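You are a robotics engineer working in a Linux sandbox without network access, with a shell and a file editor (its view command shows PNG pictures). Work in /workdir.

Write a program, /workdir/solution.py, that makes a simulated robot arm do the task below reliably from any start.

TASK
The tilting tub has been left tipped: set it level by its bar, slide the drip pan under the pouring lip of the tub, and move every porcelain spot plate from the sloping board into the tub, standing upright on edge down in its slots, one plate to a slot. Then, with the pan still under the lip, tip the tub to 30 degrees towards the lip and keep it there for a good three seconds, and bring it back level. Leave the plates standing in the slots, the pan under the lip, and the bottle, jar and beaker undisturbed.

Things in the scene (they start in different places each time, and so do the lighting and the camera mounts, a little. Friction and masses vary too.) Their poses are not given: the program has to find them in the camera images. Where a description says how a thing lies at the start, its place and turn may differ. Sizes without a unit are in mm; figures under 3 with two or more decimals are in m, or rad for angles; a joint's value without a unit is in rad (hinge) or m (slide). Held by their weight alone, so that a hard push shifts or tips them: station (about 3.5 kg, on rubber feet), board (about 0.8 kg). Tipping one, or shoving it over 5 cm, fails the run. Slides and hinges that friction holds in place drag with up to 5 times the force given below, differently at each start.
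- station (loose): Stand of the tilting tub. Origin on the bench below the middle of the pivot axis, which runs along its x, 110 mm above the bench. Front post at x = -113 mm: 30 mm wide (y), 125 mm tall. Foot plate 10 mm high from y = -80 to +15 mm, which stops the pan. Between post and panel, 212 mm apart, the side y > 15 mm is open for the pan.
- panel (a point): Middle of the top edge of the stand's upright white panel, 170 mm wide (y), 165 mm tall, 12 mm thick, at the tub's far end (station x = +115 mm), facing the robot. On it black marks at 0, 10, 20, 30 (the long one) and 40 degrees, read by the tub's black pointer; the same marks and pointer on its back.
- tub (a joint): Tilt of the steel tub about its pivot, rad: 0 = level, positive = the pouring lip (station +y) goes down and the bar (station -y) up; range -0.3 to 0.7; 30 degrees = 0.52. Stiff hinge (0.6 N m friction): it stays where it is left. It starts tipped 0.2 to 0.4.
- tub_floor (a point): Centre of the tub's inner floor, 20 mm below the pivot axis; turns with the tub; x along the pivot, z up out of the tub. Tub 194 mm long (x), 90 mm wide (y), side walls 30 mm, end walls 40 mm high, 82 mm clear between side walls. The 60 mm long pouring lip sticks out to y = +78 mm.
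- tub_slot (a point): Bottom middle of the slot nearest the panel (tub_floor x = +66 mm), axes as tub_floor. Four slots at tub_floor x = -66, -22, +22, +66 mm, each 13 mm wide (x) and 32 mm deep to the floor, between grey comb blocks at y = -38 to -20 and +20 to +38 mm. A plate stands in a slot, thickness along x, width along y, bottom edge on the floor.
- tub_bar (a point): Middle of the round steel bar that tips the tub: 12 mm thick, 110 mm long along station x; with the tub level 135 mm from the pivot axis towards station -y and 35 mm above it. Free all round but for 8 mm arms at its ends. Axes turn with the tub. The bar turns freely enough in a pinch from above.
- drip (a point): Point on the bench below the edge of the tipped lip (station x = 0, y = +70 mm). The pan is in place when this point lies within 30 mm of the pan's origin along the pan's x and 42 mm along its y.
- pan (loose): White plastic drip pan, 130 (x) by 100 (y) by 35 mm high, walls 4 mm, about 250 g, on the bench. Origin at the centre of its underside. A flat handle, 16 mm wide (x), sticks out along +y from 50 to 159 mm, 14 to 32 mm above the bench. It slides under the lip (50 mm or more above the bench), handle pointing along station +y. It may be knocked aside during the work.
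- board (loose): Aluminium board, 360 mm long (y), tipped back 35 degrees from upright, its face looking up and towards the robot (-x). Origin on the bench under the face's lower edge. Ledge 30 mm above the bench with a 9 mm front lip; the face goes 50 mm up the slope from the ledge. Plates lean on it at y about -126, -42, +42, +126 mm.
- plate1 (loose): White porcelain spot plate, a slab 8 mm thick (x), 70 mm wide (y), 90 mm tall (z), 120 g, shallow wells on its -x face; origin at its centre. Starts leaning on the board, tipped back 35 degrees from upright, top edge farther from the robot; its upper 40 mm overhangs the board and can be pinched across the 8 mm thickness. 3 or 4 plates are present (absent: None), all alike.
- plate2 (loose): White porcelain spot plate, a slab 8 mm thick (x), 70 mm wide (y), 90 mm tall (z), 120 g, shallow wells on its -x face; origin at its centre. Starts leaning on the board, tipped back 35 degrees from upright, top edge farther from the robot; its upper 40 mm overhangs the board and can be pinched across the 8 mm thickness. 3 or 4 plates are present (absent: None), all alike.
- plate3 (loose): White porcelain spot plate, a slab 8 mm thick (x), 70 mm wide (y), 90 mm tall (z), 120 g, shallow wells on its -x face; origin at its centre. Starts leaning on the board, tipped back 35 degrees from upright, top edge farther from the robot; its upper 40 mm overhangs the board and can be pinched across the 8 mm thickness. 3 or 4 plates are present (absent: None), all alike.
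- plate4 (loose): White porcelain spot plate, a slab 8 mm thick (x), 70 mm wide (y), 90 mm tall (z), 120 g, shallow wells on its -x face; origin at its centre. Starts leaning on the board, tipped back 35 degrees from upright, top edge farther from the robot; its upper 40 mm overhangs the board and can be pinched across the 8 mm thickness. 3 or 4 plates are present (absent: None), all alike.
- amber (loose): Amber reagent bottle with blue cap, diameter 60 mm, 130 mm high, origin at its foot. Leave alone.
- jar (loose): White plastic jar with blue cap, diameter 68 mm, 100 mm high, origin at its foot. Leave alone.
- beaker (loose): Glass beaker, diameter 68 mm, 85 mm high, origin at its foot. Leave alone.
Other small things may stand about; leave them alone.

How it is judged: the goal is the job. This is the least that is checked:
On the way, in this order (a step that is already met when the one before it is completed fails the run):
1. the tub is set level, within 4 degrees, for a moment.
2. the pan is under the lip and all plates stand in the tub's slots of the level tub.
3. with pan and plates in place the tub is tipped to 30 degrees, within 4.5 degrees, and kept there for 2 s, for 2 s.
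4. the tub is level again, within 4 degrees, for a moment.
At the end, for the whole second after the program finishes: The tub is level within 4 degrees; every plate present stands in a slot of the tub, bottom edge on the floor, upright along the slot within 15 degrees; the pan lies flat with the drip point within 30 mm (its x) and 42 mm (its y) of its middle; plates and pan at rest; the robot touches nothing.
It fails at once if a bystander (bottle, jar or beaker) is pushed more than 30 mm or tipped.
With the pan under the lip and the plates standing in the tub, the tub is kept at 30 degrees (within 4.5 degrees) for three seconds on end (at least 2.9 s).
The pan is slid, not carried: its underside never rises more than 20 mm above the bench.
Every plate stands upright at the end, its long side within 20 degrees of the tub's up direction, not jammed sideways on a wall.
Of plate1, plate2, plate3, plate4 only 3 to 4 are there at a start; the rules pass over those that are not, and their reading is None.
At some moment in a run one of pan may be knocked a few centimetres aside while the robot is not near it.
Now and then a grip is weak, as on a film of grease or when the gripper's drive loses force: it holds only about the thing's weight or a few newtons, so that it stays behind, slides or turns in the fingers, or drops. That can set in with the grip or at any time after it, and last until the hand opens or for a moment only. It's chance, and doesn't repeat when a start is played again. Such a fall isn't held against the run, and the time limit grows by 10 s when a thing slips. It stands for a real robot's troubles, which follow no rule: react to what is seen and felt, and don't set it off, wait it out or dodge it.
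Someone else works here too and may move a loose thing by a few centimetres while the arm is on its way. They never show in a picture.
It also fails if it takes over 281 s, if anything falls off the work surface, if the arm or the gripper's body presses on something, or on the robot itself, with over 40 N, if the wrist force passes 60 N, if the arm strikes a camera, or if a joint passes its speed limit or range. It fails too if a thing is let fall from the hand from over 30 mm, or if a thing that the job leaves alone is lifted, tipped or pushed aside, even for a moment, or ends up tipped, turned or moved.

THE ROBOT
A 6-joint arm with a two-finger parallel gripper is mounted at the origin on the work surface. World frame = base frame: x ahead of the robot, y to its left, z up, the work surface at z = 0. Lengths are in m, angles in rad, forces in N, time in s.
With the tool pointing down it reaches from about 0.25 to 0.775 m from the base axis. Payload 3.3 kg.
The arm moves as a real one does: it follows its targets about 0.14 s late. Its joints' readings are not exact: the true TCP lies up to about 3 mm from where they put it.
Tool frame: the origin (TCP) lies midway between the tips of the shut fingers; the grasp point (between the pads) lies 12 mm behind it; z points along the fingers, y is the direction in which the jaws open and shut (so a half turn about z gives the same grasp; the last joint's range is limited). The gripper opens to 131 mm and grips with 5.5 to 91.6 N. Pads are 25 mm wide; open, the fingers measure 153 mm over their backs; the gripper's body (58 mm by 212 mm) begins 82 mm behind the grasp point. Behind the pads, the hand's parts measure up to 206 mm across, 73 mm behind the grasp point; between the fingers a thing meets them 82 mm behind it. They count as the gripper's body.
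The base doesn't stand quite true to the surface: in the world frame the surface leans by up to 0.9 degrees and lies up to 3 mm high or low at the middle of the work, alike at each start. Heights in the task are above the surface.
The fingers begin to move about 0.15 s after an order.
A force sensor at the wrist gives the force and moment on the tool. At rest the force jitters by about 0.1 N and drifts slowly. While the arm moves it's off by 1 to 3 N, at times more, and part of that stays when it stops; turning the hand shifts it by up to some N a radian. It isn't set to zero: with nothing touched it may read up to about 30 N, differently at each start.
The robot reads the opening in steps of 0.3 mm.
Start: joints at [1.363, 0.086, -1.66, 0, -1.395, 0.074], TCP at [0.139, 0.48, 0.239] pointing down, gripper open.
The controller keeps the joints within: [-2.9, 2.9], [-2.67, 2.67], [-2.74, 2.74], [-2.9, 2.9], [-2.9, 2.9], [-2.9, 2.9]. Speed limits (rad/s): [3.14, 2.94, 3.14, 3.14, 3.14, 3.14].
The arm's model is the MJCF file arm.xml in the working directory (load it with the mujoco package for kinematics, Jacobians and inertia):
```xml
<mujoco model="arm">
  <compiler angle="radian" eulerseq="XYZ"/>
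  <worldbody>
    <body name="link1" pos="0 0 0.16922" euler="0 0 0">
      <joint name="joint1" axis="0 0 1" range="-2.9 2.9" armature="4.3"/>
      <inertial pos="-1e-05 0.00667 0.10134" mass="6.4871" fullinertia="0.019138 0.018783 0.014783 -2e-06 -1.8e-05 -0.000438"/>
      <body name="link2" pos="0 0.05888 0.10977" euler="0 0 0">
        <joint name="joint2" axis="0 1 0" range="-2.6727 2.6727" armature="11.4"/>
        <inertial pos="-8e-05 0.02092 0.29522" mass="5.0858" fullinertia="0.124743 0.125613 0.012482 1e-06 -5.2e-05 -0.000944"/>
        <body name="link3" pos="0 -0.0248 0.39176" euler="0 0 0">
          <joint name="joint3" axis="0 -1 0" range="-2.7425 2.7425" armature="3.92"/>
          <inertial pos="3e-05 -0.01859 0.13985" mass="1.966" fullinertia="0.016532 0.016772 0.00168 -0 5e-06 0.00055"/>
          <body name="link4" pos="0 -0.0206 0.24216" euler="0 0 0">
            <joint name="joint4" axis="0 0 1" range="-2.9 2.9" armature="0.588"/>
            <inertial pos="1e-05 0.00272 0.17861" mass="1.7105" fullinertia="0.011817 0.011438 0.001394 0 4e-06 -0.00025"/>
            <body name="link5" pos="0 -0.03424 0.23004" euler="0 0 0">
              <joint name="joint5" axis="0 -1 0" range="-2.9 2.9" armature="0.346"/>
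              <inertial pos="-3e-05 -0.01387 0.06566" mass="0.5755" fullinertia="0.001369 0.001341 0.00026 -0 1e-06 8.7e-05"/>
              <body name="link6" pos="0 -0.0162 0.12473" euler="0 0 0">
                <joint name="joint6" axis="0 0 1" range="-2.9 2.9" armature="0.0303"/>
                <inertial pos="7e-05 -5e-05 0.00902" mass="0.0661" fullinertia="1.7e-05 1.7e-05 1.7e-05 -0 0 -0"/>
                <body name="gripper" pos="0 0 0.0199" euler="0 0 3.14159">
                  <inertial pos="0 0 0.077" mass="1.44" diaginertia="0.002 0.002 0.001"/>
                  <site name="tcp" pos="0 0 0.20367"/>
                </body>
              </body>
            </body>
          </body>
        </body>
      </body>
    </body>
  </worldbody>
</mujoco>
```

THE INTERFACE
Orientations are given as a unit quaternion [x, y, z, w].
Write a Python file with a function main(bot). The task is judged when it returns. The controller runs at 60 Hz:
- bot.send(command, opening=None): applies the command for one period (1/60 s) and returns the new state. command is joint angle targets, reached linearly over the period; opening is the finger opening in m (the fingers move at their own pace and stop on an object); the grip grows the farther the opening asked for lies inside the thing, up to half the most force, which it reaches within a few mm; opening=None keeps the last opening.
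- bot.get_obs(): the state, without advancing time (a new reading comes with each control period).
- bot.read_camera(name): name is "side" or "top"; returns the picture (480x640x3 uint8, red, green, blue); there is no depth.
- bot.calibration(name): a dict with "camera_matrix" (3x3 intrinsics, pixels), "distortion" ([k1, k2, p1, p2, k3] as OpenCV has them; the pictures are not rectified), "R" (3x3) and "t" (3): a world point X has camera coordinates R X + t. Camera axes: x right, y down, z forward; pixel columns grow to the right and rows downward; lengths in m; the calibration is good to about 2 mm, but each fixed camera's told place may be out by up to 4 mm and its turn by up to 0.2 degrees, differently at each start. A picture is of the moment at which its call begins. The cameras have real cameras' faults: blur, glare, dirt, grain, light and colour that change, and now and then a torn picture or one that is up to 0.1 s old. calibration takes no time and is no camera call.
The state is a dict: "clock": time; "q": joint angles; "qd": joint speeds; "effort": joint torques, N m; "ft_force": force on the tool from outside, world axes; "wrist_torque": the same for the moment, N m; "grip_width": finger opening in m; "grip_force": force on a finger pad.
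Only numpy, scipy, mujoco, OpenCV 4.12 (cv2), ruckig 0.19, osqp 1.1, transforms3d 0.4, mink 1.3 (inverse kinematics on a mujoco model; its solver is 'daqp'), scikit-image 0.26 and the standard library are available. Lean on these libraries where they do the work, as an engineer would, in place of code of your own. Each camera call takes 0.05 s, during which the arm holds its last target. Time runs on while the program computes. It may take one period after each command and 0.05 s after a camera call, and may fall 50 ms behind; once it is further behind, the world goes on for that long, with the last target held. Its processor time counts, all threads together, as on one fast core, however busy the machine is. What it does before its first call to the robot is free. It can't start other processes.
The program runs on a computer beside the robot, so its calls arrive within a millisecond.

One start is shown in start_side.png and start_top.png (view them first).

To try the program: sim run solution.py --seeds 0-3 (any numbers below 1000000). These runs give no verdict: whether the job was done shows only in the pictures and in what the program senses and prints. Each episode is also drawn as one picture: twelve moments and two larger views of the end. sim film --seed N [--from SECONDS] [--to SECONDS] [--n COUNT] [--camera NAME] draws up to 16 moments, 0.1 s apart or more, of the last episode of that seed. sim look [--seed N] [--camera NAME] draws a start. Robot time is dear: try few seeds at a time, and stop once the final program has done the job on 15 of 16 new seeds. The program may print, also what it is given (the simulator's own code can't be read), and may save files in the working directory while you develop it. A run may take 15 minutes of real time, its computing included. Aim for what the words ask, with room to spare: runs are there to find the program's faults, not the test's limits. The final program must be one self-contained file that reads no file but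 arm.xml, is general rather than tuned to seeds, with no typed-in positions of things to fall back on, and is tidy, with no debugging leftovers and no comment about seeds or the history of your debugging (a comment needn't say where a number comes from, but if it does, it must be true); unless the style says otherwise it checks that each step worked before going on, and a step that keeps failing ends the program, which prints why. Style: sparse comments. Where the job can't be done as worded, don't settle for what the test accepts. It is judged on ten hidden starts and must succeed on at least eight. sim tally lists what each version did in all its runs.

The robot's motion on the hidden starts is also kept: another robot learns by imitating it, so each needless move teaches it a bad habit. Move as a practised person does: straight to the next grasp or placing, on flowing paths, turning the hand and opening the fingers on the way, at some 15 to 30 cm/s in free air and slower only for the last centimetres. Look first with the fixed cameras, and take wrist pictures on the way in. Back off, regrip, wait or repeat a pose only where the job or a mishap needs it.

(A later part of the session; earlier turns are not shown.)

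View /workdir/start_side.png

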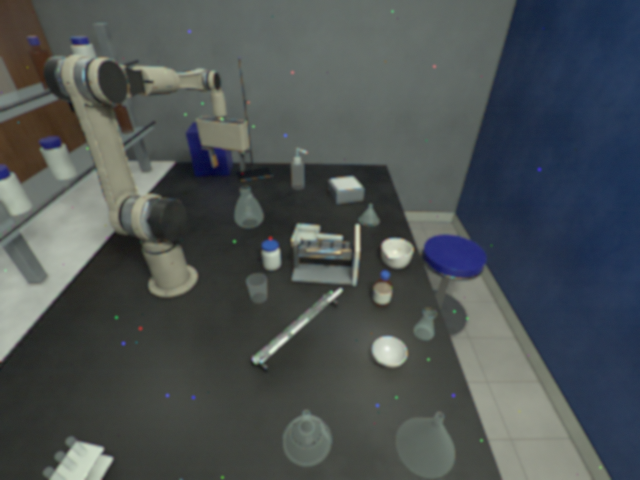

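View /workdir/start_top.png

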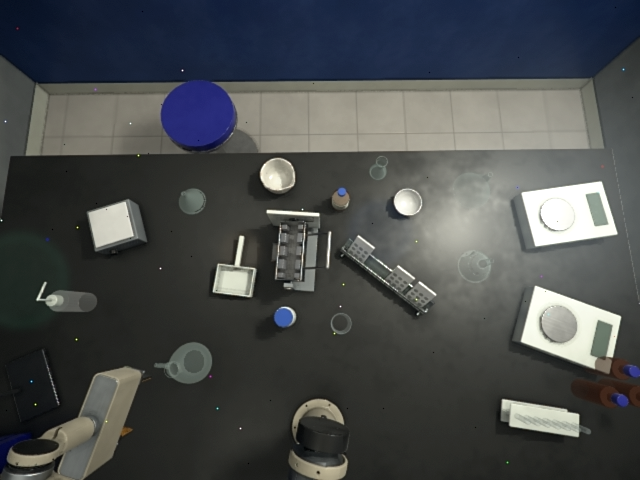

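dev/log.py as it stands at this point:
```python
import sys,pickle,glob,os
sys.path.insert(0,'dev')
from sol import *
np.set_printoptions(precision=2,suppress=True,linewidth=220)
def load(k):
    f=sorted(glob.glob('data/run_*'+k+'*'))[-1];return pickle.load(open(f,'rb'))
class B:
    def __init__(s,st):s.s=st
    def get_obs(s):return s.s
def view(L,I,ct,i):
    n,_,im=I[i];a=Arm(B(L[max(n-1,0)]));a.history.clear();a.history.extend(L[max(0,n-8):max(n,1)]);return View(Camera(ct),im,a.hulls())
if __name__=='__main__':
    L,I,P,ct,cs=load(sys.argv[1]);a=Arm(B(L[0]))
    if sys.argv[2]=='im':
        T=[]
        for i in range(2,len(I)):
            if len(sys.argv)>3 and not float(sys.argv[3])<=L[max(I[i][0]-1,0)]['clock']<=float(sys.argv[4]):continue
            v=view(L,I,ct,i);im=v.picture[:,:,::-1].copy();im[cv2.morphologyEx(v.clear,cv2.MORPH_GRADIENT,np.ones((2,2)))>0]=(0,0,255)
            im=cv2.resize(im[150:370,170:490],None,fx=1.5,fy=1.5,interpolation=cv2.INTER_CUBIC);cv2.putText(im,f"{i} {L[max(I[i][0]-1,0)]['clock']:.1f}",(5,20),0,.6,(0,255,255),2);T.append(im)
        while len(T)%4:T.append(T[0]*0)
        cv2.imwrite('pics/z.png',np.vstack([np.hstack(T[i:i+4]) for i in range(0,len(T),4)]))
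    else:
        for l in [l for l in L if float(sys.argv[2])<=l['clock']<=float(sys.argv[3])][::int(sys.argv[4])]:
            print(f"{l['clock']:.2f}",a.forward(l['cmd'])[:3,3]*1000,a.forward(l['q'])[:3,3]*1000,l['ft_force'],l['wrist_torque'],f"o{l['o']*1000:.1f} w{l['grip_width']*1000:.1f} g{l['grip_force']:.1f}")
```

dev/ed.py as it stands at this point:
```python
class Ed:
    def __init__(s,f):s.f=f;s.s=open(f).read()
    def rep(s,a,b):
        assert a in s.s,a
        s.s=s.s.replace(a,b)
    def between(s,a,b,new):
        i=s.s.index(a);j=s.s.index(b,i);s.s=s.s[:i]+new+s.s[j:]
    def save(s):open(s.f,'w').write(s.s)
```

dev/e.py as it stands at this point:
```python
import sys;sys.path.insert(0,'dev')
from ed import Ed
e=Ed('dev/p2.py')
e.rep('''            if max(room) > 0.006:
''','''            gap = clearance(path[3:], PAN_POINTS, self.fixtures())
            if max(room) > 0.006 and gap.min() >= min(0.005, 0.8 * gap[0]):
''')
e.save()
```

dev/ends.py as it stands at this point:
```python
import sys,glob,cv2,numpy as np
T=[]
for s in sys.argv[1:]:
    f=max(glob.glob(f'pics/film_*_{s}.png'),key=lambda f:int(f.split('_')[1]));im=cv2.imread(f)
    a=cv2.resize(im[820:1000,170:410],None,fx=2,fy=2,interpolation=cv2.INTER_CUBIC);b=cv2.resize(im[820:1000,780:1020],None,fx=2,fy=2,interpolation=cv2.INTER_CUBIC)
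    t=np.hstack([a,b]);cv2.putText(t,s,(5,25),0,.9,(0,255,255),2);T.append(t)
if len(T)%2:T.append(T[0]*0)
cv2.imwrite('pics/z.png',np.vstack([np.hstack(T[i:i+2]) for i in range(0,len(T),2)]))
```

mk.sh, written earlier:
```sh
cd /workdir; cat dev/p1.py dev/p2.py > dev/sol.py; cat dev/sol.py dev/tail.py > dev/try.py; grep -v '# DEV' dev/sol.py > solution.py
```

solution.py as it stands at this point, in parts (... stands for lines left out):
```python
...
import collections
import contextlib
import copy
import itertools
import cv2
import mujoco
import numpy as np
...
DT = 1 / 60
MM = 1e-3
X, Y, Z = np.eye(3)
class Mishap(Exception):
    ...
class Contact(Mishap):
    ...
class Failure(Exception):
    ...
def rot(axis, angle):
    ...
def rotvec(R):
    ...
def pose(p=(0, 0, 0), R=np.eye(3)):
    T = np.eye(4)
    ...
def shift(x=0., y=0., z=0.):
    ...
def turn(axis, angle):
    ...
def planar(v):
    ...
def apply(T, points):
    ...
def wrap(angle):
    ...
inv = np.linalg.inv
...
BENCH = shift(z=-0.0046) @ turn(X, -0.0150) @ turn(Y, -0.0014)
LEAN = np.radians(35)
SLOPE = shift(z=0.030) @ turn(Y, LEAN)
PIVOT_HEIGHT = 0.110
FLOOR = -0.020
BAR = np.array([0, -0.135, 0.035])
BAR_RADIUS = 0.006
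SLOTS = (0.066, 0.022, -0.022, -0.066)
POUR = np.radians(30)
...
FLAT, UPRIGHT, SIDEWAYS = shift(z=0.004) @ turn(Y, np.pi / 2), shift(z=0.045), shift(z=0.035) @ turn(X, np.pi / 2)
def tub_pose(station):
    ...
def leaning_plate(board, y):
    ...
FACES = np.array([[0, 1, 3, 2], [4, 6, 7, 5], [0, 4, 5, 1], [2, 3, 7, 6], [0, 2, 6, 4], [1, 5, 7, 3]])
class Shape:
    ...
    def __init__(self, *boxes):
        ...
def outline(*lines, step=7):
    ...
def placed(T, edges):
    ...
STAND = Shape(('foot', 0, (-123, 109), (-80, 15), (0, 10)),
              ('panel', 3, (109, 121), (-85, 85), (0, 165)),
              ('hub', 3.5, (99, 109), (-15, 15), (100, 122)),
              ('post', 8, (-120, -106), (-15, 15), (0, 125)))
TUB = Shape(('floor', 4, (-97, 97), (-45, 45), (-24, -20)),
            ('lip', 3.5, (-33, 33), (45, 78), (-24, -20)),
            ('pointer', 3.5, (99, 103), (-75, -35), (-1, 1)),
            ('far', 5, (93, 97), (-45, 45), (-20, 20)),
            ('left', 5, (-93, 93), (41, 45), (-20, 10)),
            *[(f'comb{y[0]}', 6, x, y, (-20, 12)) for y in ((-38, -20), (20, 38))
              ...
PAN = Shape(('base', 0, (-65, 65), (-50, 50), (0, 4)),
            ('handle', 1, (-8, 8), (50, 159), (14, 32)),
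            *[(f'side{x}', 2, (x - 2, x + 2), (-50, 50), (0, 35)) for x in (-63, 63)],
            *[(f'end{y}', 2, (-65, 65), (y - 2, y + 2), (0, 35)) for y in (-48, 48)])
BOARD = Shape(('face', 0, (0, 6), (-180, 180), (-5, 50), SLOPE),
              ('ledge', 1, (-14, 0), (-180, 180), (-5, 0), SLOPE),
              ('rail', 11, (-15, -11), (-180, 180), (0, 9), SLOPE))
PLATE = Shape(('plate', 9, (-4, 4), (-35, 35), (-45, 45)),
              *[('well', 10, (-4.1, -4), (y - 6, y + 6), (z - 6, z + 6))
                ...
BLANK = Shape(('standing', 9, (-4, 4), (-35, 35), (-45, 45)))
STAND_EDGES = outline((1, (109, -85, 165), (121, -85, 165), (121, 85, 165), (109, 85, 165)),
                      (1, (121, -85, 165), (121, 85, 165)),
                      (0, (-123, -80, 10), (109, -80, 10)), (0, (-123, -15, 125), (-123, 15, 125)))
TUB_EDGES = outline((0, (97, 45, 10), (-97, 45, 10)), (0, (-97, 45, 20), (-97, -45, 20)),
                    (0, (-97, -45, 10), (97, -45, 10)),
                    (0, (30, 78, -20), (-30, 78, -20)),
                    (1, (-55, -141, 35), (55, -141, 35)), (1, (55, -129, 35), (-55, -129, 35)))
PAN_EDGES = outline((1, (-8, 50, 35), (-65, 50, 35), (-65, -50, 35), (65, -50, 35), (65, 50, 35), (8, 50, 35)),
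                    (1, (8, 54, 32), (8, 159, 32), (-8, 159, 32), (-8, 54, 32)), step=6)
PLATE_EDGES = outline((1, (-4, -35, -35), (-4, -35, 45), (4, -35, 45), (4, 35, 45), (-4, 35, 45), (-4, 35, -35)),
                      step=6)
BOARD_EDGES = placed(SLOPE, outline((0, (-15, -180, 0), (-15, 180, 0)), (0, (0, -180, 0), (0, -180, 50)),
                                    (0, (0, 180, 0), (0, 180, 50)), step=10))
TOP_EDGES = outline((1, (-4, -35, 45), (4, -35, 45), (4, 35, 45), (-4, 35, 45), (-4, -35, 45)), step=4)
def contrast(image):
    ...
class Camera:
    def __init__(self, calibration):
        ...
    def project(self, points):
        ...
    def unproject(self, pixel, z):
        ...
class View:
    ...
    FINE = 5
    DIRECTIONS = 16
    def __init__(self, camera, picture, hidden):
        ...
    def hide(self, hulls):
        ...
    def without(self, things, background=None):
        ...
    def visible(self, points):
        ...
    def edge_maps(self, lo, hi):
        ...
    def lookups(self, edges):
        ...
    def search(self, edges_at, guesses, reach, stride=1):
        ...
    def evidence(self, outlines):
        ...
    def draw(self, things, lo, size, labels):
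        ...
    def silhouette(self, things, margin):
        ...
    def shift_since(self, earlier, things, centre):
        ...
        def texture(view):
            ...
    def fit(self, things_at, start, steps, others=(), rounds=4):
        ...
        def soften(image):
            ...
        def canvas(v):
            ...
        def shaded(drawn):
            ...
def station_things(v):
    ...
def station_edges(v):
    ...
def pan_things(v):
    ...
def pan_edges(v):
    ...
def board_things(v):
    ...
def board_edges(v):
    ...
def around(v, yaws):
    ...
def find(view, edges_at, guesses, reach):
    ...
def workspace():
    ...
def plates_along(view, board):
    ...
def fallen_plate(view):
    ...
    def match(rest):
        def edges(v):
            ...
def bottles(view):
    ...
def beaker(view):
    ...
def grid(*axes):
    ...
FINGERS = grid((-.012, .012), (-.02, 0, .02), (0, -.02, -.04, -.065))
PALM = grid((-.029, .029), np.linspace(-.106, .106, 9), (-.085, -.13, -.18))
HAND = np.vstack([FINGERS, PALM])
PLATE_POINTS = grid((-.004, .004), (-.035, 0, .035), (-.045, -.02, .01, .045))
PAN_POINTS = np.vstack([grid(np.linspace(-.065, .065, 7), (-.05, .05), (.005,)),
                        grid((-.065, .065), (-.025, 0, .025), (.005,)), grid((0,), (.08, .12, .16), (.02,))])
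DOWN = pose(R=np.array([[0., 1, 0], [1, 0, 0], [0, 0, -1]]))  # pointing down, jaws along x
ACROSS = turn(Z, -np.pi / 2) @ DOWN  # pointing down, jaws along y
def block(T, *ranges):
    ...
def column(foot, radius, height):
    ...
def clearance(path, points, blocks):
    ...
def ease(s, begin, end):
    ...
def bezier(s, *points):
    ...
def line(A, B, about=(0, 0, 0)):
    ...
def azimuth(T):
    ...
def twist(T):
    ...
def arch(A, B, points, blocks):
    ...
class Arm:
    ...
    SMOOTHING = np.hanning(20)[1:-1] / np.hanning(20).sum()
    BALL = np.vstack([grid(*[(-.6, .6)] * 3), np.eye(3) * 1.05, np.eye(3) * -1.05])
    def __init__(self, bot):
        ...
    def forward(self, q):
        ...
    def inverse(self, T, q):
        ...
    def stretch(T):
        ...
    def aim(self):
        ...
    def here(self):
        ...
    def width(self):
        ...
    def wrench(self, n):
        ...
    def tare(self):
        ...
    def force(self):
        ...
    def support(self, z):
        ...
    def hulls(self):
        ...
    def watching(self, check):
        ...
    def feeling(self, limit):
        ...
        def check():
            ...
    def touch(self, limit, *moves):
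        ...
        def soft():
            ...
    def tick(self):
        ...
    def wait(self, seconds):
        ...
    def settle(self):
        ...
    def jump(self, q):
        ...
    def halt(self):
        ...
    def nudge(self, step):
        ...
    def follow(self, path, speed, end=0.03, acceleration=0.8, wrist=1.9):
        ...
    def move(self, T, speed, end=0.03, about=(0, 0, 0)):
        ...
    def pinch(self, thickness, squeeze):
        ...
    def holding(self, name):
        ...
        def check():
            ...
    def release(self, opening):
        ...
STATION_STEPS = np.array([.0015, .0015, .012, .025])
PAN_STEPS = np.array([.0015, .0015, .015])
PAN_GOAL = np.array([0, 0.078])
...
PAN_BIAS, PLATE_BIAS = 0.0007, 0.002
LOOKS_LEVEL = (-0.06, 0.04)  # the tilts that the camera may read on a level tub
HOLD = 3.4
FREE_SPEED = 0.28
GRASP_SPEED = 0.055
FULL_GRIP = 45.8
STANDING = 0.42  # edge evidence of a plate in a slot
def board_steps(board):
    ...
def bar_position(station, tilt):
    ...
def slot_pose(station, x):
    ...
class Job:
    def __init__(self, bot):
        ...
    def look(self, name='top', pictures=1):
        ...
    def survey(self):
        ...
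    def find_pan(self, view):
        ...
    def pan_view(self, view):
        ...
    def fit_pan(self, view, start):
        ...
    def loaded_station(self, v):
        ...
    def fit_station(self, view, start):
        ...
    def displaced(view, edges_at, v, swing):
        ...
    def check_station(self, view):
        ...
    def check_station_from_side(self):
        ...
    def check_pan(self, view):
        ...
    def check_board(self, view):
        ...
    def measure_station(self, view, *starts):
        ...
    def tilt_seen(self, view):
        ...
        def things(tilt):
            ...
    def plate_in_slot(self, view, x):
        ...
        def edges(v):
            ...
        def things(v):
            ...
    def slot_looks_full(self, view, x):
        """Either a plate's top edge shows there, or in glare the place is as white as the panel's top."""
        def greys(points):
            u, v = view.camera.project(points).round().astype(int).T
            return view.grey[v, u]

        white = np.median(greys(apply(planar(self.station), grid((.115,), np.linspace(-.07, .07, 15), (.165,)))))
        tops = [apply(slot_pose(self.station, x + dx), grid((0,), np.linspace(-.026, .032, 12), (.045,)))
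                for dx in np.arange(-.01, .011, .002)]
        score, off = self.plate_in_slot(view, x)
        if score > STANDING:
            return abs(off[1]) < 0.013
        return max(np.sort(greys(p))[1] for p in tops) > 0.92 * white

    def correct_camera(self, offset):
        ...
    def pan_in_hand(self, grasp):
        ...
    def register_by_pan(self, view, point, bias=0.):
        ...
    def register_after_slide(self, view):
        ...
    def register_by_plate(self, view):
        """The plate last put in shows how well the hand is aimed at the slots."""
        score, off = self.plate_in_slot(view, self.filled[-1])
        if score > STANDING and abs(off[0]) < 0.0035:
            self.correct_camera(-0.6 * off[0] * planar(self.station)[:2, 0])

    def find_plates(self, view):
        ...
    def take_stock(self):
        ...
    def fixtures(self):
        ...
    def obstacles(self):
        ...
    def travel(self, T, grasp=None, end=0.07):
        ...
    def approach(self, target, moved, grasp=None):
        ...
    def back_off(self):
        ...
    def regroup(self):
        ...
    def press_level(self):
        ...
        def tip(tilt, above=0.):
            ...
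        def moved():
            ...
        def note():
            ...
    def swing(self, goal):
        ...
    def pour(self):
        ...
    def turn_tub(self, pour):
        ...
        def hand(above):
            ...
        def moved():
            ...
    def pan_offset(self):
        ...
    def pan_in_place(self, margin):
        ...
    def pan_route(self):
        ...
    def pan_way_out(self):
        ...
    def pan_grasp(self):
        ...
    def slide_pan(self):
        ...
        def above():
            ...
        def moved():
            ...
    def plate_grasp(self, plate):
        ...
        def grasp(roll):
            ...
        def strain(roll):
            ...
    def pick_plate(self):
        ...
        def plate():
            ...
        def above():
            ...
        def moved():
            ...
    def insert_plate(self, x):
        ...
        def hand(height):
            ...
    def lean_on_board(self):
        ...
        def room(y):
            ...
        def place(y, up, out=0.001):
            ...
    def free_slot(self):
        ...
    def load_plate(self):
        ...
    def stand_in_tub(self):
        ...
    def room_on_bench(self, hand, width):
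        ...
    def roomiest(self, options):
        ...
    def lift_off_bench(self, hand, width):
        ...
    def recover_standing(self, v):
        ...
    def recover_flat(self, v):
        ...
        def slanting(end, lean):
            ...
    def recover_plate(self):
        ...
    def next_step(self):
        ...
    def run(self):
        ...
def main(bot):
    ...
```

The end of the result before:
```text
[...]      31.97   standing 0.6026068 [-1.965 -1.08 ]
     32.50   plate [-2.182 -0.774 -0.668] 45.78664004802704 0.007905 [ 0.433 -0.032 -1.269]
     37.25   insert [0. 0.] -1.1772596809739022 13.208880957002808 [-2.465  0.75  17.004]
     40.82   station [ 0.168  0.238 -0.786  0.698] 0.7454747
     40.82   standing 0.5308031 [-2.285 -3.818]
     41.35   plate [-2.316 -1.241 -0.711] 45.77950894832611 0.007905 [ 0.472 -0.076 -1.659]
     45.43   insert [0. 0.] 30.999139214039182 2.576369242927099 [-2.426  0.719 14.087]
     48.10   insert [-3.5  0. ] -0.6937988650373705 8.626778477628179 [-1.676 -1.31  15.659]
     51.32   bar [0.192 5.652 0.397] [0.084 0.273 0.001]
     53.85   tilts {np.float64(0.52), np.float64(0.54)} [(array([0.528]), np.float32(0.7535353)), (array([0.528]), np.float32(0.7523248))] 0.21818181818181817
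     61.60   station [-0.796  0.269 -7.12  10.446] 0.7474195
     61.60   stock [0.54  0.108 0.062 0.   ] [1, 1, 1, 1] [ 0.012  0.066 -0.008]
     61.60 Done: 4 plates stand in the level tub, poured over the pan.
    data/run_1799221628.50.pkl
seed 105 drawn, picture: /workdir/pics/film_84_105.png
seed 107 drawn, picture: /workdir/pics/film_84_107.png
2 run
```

```bash
cd /workdir && export OMP_NUM_THREADS=1; cat > dev/x11.py <<'E'
import sys;sys.path.insert(0,'dev')
from log import *
import sol
sol.print=lambda *a:0
T=[]
for f in sorted(glob.glob('data/run_*'))[-32:]:
    L,I,P,ct,cs=pickle.load(open(f,'rb'))
    if not str(P[-1][1][0]).startswith('Done'):continue
    n=int(P[-1][1][0].split()[1]);J=Job.__new__(Job);J.filled=list(SLOTS[::-1][:n])
    for i in (-1,-5):
        v=view(L,I,ct,i);st=P[0][1][0].copy();st[3]=0
        st=v.fit(J.loaded_station,v.search(station_edges,[st],.02)[0][1],STATION_STEPS)[0];st[3]=0;J.station=st
        o=[]
        for x in SLOTS[::-1]:
            s,off=J.plate_in_slot(v,x)
            def greys(points):
                u, w = v.camera.project(points).round().astype(int).T
                return v.grey[w,u]
            white = np.median(greys(apply(planar(st), grid((.115,), np.linspace(-.07, .07, 15), (.165,)))))
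            tops = [apply(slot_pose(st, x + dx), grid((0,), np.linspace(-.026, .032, 12), (.045,))) for dx in np.arange(-.01, .011, .002)]
            o.append(f'{s:.2f} {off[0]*1000:5.1f} {off[1]*1000:5.1f} w{max(np.sort(greys(p))[1] for p in tops)/white:.2f}'+('' if x in J.filled else ' EMPTY'))
        print(f[-11:],*o,sep=' | ')
E
python dev/x11.py
```

```text
9752.23.pkl | 0.62  -0.5   6.1 w1.00 | 0.62   0.2   4.7 w1.00 | 0.64   0.3   6.2 w1.00 | 0.35  -3.8  -2.1 w0.44 EMPTY
9752.23.pkl | 0.00   9.5  15.5 w1.34 | 0.04  14.6  -5.9 w1.19 | 0.02 -11.9  -6.4 w1.06 | 0.00  10.0  15.9 w1.48 EMPTY
0167.39.pkl | 0.49  -0.4   1.9 w1.00 | 0.53  -1.5   4.9 w1.00 | 0.48  -2.3   4.7 w1.00 | 0.34  -1.2   4.1 w1.00
0167.39.pkl | 0.46  -0.6  10.8 w1.00 | 0.51  -1.1   5.6 w1.00 | 0.44  -2.0   5.7 w1.00 | 0.34   1.5   5.5 w1.00
0457.34.pkl | 0.78   0.1   5.0 w0.96 | 0.75   0.1   5.1 w0.89 | 0.70   0.2   5.2 w0.89 | 0.14   9.9 -13.2 w0.29 EMPTY
0457.34.pkl | 0.77   0.1   5.0 w1.00 | 0.72   0.2   5.0 w1.00 | 0.67   0.3   5.8 w1.00 | 0.17  10.0 -13.1 w0.35 EMPTY
0462.47.pkl | 0.67  -1.3   1.0 w1.00 | 0.69   0.4   4.2 w1.00 | 0.65   0.1   4.5 w1.00 | 0.16  -3.7   2.6 w0.36 EMPTY
0462.47.pkl | 0.67  -1.4   0.9 w1.00 | 0.68   0.5   4.5 w1.00 | 0.64   0.1   4.3 w1.00 | 0.16  -3.3  -1.4 w0.35 EMPTY
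0463.30.pkl | 0.70   1.0   5.8 w1.00 | 0.68   0.9   4.8 w1.00 | 0.58   0.6   6.6 w1.00 | 0.22  13.6  -8.3 w0.42 EMPTY
0463.30.pkl | 0.70   1.0   5.7 w1.00 | 0.68   0.9   4.8 w1.00 | 0.58   0.7   6.5 w1.00 | 0.23  13.7  -8.2 w0.48 EMPTY
0474.88.pkl | 0.61  -0.2   6.5 w0.59 | 0.65   0.3   7.1 w0.72 | 0.68   0.1   7.5 w0.99 | 0.67   0.6   5.5 w1.00
0474.88.pkl | 0.60  -0.2   6.9 w0.56 | 0.64   0.4   7.2 w0.69 | 0.67   0.1   7.5 w0.99 | 0.67   0.5   4.9 w1.00
0576.61.pkl | 0.75   1.4   6.5 w1.00 | 0.77  -0.3   6.0 w0.95 | 0.72   0.9   5.7 w0.97 | 0.23  -0.0  -0.3 w0.40 EMPTY
0576.61.pkl | 0.66   2.9   8.1 w1.18 | 0.63  -0.6   3.8 w1.18 | 0.55   1.9   7.2 w1.18 | 0.25   0.0   0.5 w0.41 EMPTY
0592.82.pkl | 0.32   1.2  -5.6 w1.00 | 0.36   0.1   4.9 w1.00 | 0.35   1.6  11.5 w1.00 | 0.31  12.2   5.5 w0.58 EMPTY
0592.82.pkl | 0.33  -1.7  -1.7 w1.00 | 0.35   0.1   7.5 w1.00 | 0.36   1.4  11.5 w1.00 | 0.28  12.0   5.2 w0.59 EMPTY
0864.30.pkl | 0.73   0.6   7.6 w1.00 | 0.66   0.4   5.5 w1.00 | 0.64   0.3   8.9 w1.00 | 0.36  15.1 -10.6 w0.41 EMPTY
0864.30.pkl | 0.73   0.5   7.5 w1.00 | 0.68   0.4   5.9 w1.00 | 0.67   0.2   8.3 w1.00 | 0.37  15.1 -10.6 w0.40 EMPTY
0872.63.pkl | 0.78   0.8   4.5 w1.00 | 0.75   0.5   5.2 w1.00 | 0.72   0.2   6.0 w1.00 | 0.74   0.1   5.8 w1.00
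0872.63.pkl | 0.77   0.9   4.4 w1.00 | 0.75   0.6   4.5 w1.00 | 0.72   0.3   5.8 w1.00 | 0.74   0.2   5.7 w1.00
0878.23.pkl | 0.67   0.8   7.2 w0.99 | 0.63   0.6   6.0 w0.97 | 0.68   0.6   6.4 w1.00 | 0.74   0.5   5.7 w1.03
0878.23.pkl | 0.67   0.8   7.2 w0.98 | 0.63   0.6   6.0 w0.97 | 0.68   0.6   6.4 w1.00 | 0.74   0.5   5.7 w1.03
0881.46.pkl | 0.65  -1.5   3.6 w0.87 | 0.71  -0.2   4.9 w0.98 | 0.67  -1.0   3.2 w1.00 | 0.65   0.4   5.9 w1.00
0881.46.pkl | 0.66  -1.5   4.0 w0.88 | 0.71  -0.3   4.9 w0.99 | 0.67  -1.1   3.3 w1.00 | 0.63   0.5   5.9 w1.00
0988.18.pkl | 0.68   0.3   5.8 w1.00 | 0.66   0.0   4.6 w0.89 | 0.66   0.3   6.5 w0.81 | 0.22   9.6 -11.2 w0.32 EMPTY
0988.18.pkl | 0.67   0.2   5.8 w1.00 | 0.66  -0.0   4.6 w0.91 | 0.67   0.2   6.5 w0.82 | 0.22   9.8 -11.1 w0.31 EMPTY
1003.75.pkl | 0.67  -0.0   5.6 w1.00 | 0.65   0.0   5.0 w1.00 | 0.71   0.2   6.3 w1.00 | 0.74   0.6   6.3 w1.00
1003.75.pkl | 0.67  -0.1   5.3 w1.00 | 0.65   0.0   4.7 w1.00 | 0.70   0.1   6.2 w1.00 | 0.73   0.6   6.3 w1.00
1628.50.pkl | 0.47  -6.1  12.4 w0.66 | 0.68   0.5   4.7 w1.00 | 0.64   1.2   5.2 w0.80 | 0.54  -1.2   5.0 w0.89
1628.50.pkl | 0.46  -6.0  12.5 w0.63 | 0.69   0.6   4.6 w0.99 | 0.63   1.3   5.2 w0.76 | 0.55  -1.2   4.8 w0.85
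1647.93.pkl | 0.54  -0.5   4.1 w1.00 | 0.46   0.1   2.7 w1.00 | 0.54  -0.0   8.5 w1.00 | 0.51   0.1   6.4 w1.00
1647.93.pkl | 0.56  -0.4   4.3 w1.00 | 0.49   0.0   2.8 w1.00 | 0.58  -0.0   8.5 w1.00 | 0.54   0.0   6.3 w1.00
```

```bash
cd /workdir && export OMP_NUM_THREADS=1; cat > dev/x12.py <<'E'
import sys;sys.path.insert(0,'dev')
from log import *
L,I,P,ct,cs=load('1628.50')
ims=[]
for i in [k for k in range(len(I)) if I[k][1]=='top' and L[max(I[k][0]-1,0)]['clock']>23][1:2]+[-1]:
    v=view(L,I,ct,i);u,w=v.camera.project(np.array([.54,.1,.15])).astype(int)
    ims.append(cv2.resize((v.picture[w-45:w+45,u-45:u+45,::-1]*1.3).clip(0,255).astype('uint8'),None,fx=8,fy=8,interpolation=cv2.INTER_CUBIC))
cv2.imwrite('pics/z.png',np.hstack(ims))
E
python dev/x12.py
```

View /workdir/pics/z.png

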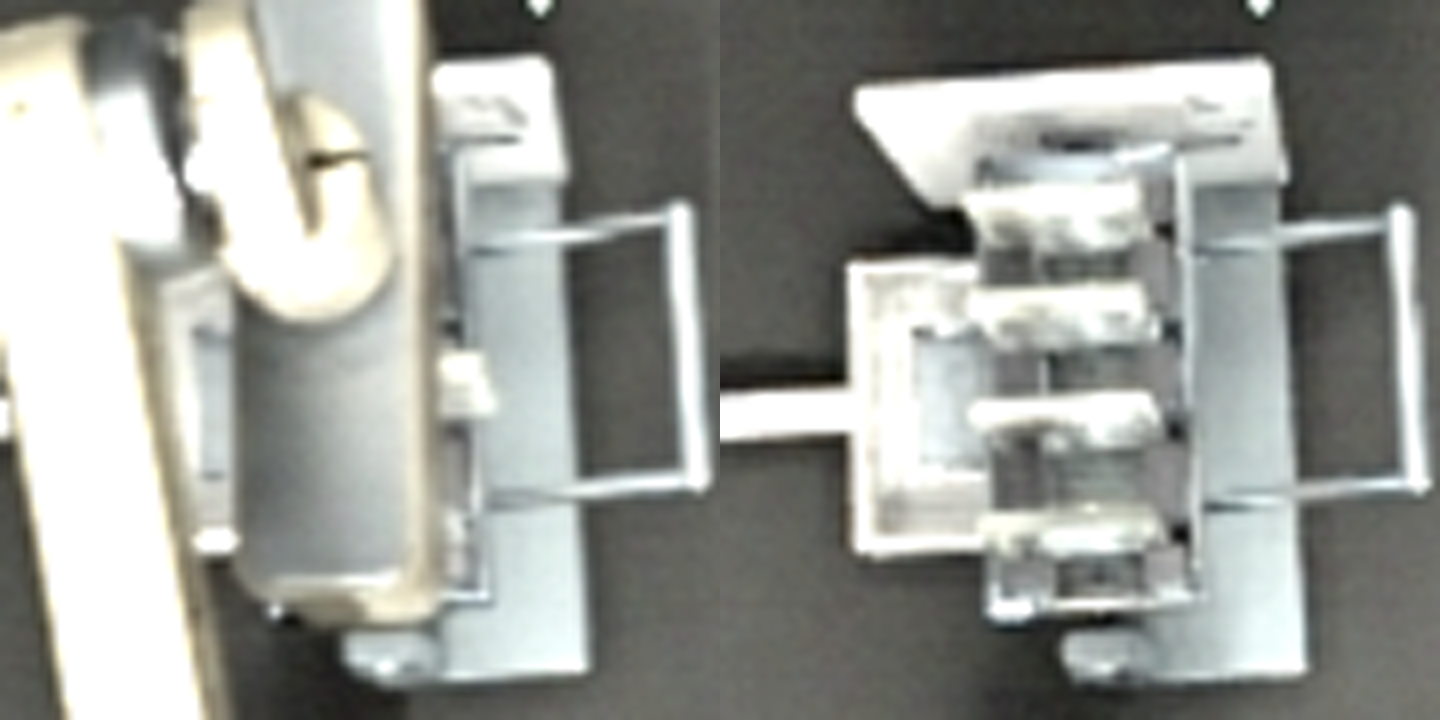

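```bash
cd /workdir && export OMP_NUM_THREADS=1; cat > dev/e.py <<'E'
import sys;sys.path.insert(0,'dev')
from ed import Ed
e=Ed('dev/p2.py')
e.rep("return abs(off[1]) < 0.013","return abs(off[1]) < 0.016")
e.rep("self.correct_camera(-0.6 * off[0] * planar(self.station)[:2, 0])","self.correct_camera(-0.5 / len(self.filled) * off[0] * planar(self.station)[:2, 0])")
e.save()
E
python dev/e.py; sh dev/mk.sh; md5sum solution.py; sim run solution.py --seeds 110-115 2>&1 | grep -v drawn | cut -c1-240; python dev/ends.py 110 111 112 113 114 115
```

View /workdir/pics/z.png

```text
9c4b37de93f046424c573e4443c3f666  solution.py
seed 110: ran (60.67 s, 0.52 s of it while the program computed)
  peaks (forces smoothed over 0.04 s; joint_speed as a share of its limit): {'wrist_N': 18.59, 'joint_speed': 0.6}; upsets: ['pan knocked at 40.9 s']
  printed:
    Done: 4 plates stand in the level tub, poured over the pan.
seed 111: ran (58.13 s, 0.31 s of it while the program computed)
  peaks (forces smoothed over 0.04 s; joint_speed as a share of its limit): {'wrist_N': 19.7, 'joint_speed': 0.6}; upsets: ['pan knocked at 24.4 s']
  printed:
    Done: 3 plates stand in the level tub, poured over the pan.
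seed 112: ran (59.97 s, 0.45 s of it while the program computed)
  peaks (forces smoothed over 0.04 s; joint_speed as a share of its limit): {'wrist_N': 22.27, 'joint_speed': 0.61}; upsets: ['pan knocked at 33.0 s']
  printed:
    Done: 3 plates stand in the level tub, poured over the pan.
seed 113: ran (54.15 s, 0.48 s of it while the program computed)
  peaks (forces smoothed over 0.04 s; joint_speed as a share of its limit): {'wrist_N': 18.48, 'joint_speed': 0.6}
  printed:
    Done: 3 plates stand in the level tub, poured over the pan.
seed 114: ran (78.43 s, 0.47 s of it while the program computed)
  peaks (forces smoothed over 0.04 s; joint_speed as a share of its limit): {'wrist_N': 17.87, 'joint_speed': 0.6}; upsets: ['pan knocked at 51.6 s']
  printed:
    Done: 4 plates stand in the level tub, poured over the pan.
seed 115: ran (76.53 s, 0.72 s of it while the program computed)
  peaks (forces smoothed over 0.04 s; joint_speed as a share of its limit): {'wrist_N': 18.21, 'joint_speed': 0.6}; upsets: ['pan knocked at 12.6 s']
  printed:
    levelling the tub: the fingers missed the bar
    levelling the tub: the fingers missed the bar
    levelling the tub: the fingers missed the bar
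    levelling the tub: the fingers missed the bar
    Stopped: levelling the tub keeps failing.
6 run
```

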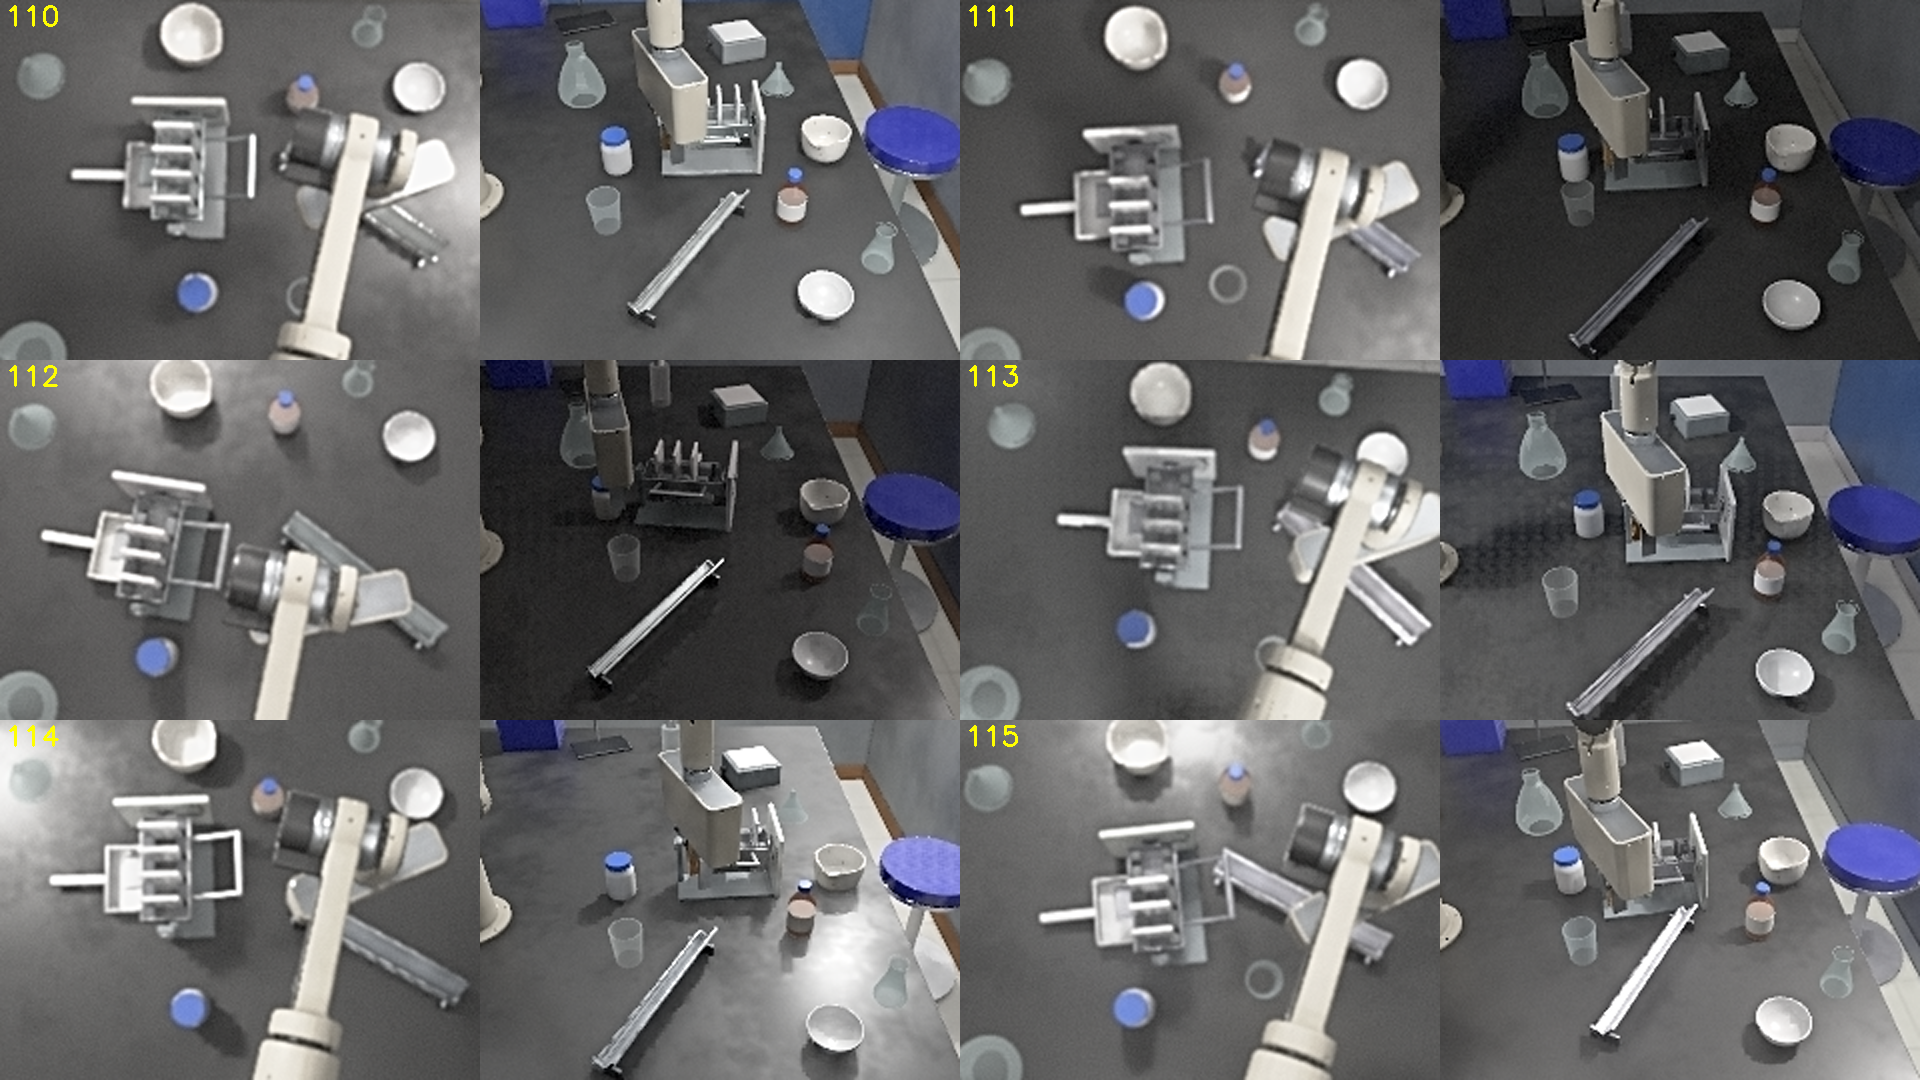

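```bash
cd /workdir && sim run dev/try.py --seeds 114,115 2>&1 | cut -c1-200
```

```text
seed 114: ran (77.54 s, 0.59 s of it while the program computed)
  peaks (forces smoothed over 0.04 s; joint_speed as a share of its limit): {'wrist_N': 17.52, 'joint_speed': 0.6}; upsets: ['pan knocked at 51.6 s']
  printed:
      0.00 [0.581 0.148 0.059 0.338] [0.377 0.287 4.772] [ 0.437 -0.248 -0.495  0.126  0.046 -0.043 -0.129] [array([ 0.75 , -0.041]), array([0.324, 0.101])]
      5.33   press [-0.1  0.2  0.2 -0.1 -0.   7.2  7.3  7.7  7.9  8.   8.3  8.3  8.1  8.2  8.1  7.8] [ 0.209 -1.901 -0.18 ]
      5.53   slide [-0.195  0.151 -1.57 ] [0.    0.018 0.   ]
      8.98   pan miss [ 2.317 -0.328] -0.0142816632894609 0.5739130434782609 0.7872044
      8.98   camera offset [-0.138  2.313]
     14.45   pan miss [ 0.003 -0.869] -0.00899022968650566 1.0 0.8135507
     14.45   camera offset [-0.003 -0.   ]
     15.38   station [-0.06   0.704  2.332 19.235] 0.7833613
     15.92   plate [-1.473 -0.015 -0.102] 45.77775478363037 0.007905 [ 0.366 -0.075 -1.579]
     20.23   insert [0. 0.] -0.6813383615643931 -1.0500543822539767 [-2.607  1.211 18.89 ]
     23.37   station [ 0.123  0.066 -1.511 18.958] 0.78607786
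     23.37   standing 0.6466098 [ 0.529 -3.857]
     23.37   camera offset [-0.264 -0.016]
     23.90   plate [-1.291  0.131  0.053] 45.77795147895813 0.007905 [ 0.156  0.061 -1.575]
     28.48   insert [0. 0.] -0.6213341116642068 -3.131833344798477 [-2.449  1.344 17.501]
     31.95   station [ 0.033  0.06  -0.792 17.867] 0.7759461
     31.95   standing 0.60650647 [0.385 1.229]
     31.95   camera offset [-0.096 -0.006]
     32.48   plate [-1.404  0.028 -0.038] 45.788113474845886 0.007905 [ 0.476 -0.272 -1.255]
     37.52   insert [0. 0.] -0.7667626161429186 0.02524385778053785 [-2.721  0.602 15.706]
     41.33   station [ 0.076  0.006 -0.041 14.725] 0.777823
     41.33   standing 0.6162702 [0.356 1.124]
     41.33   camera offset [-0.059 -0.003]
     41.87   plate [-1.423  0.041 -0.049] 45.786341428756714 0.007905 [ 0.21  -0.548 -1.407]
     48.00   insert [0. 0.] -1.7444210340034627 4.721783096868547 [-0.505 -0.077  3.617]
     51.23   bar [-0.537  8.432  1.31 ] [ 0.102  0.438 -0.003]
     53.63 the pan has been moved [ 0.617  0.238 -0.039] [ 0.041  0.084 -0.098]
     56.65   slide [ 0.041  0.084 -0.098] [0.018 0.018 0.005]
     60.12   pan miss [-0.726 -0.173] 0.007085096301995254 0.7739130434782608 0.7735173
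     60.12   camera offset [ 0.725 -0.028]
     61.38   pan miss [-0.329  0.328] -0.007610658637528314 0.782608695652174 0.78942615
     61.38   camera offset [0.329 0.018]
     65.38   bar [-0.314  2.145 -0.555] [0.094 0.049 0.044]
     67.92   tilts {np.float64(0.52), np.float64(0.54)} [(array([0.52]), np.float32(0.73907137)), (array([0.522]), np.float32(0.6925752))] 0.24545454545454545
     75.72   station [-0.405  0.009 -9.874  8.207] 0.79601693
     75.72   stock [0.581 0.151 0.049 0.   ] [1, 1, 1, 1] [-0.002  0.08  -0.003]
     75.72 Done: 4 plates stand in the level tub, poured over the pan.
    data/run_1799221925.33.pkl
seed 115: ran (57.26 s, 0.56 s of it while the program computed)
  peaks (forces smoothed over 0.04 s; joint_speed as a share of its limit): {'wrist_N': 18.36, 'joint_speed': 0.6}; upsets: ['pan knocked at 12.6 s']
  printed:
      0.00 [0.522 0.092 0.093 0.214] [0.404 0.267 4.549] [ 0.504 -0.176 -0.514  0.129  0.045 -0.042] [array([0.321, 0.14 ])]
      5.03   press [-0.2 -0.   0.  -0.7 -0.3  6.7  7.   7.5  7.5  7.4  7.1  7.1  7.2] [ 0.222 -1.326 -0.461]
      5.22   slide [-0.101  0.186 -1.827] [0.    0.008 0.   ]
      8.72   pan miss [-1.206 -0.265] -0.01574116997311803 0.5043478260869565 0.7582123
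      8.72   camera offset [-0.196 -1.19 ]
     13.93   pan miss [-52.117  -1.741] 0.08731658618385697 1.0 0.8337221
     14.86 the pan has been moved [0.465 0.169 0.197] [-0.049  0.083  0.105]
     15.39   plate [-1.388 -0.009 -0.173] 45.79427719116211 0.007905 [ 0.243 -0.098 -1.096]
     20.77   insert [0. 0.] -2.3582845117879057 15.766537329950218 [-2.577  0.947 19.538]
     23.54   station [-0.695  0.171  2.733 22.661] 0.62659067
     23.54   standing 0.6502962 [-1.379  0.457]
     23.54   camera offset [0.686 0.066]
     24.07   plate [-1.871 -0.395 -0.429] 45.79454004764557 0.007905 [-0.04   0.027 -0.833]
     28.32   insert [0. 0.] -2.369786181613265 20.689915987973627 [-2.682  0.329 18.582]
     31.29   station [-0.463 -0.094 -1.182 17.131] 0.6483989
     31.29   standing 0.6456691 [-0.903  0.187]
     31.29   camera offset [0.225 0.021]
     31.82   plate [-1.541 -0.13  -0.2  ] 45.79469561576843 0.007905 [ 0.007  0.066 -0.972]
     36.33   insert [0. 0.] -2.312586710313175 13.733022017828738 [-2.847  0.892 16.946]
     36.83   slide [-0.048  0.083  0.103] [0.018 0.008 0.011]
     39.76   pan miss [-0.218 -0.274] -0.010624865999332711 0.782608695652174 0.781149
     39.76   camera offset [0.213 0.043]
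     41.19   pan miss [-0.921 -0.528] -0.0156573139939276 0.782608695652174 0.7814822
     41.19   camera offset [0.916 0.096]
     45.19   bar [0.674 8.902 1.186] [ 0.042  0.376 -0.022]
     47.76   tilts {np.float64(0.52), np.float64(0.54)} [(array([0.529]), np.float32(0.5753398)), (array([0.531]), np.float32(0.5773382))] 0.20909090909090908
     55.48   station [-0.757  0.471 -4.475 21.595] 0.6761258
     55.48   stock [0.522 0.092 0.09  0.   ] [1, 1, 1, 0] [-0.001  0.077 -0.001]
     55.48 Done: 3 plates stand in the level tub, poured over the pan.
    data/run_1799221909.83.pkl
seed 114 drawn, picture: /workdir/pics/film_92_114.png
seed 115 drawn, picture: /workdir/pics/film_92_115.png
2 run
```

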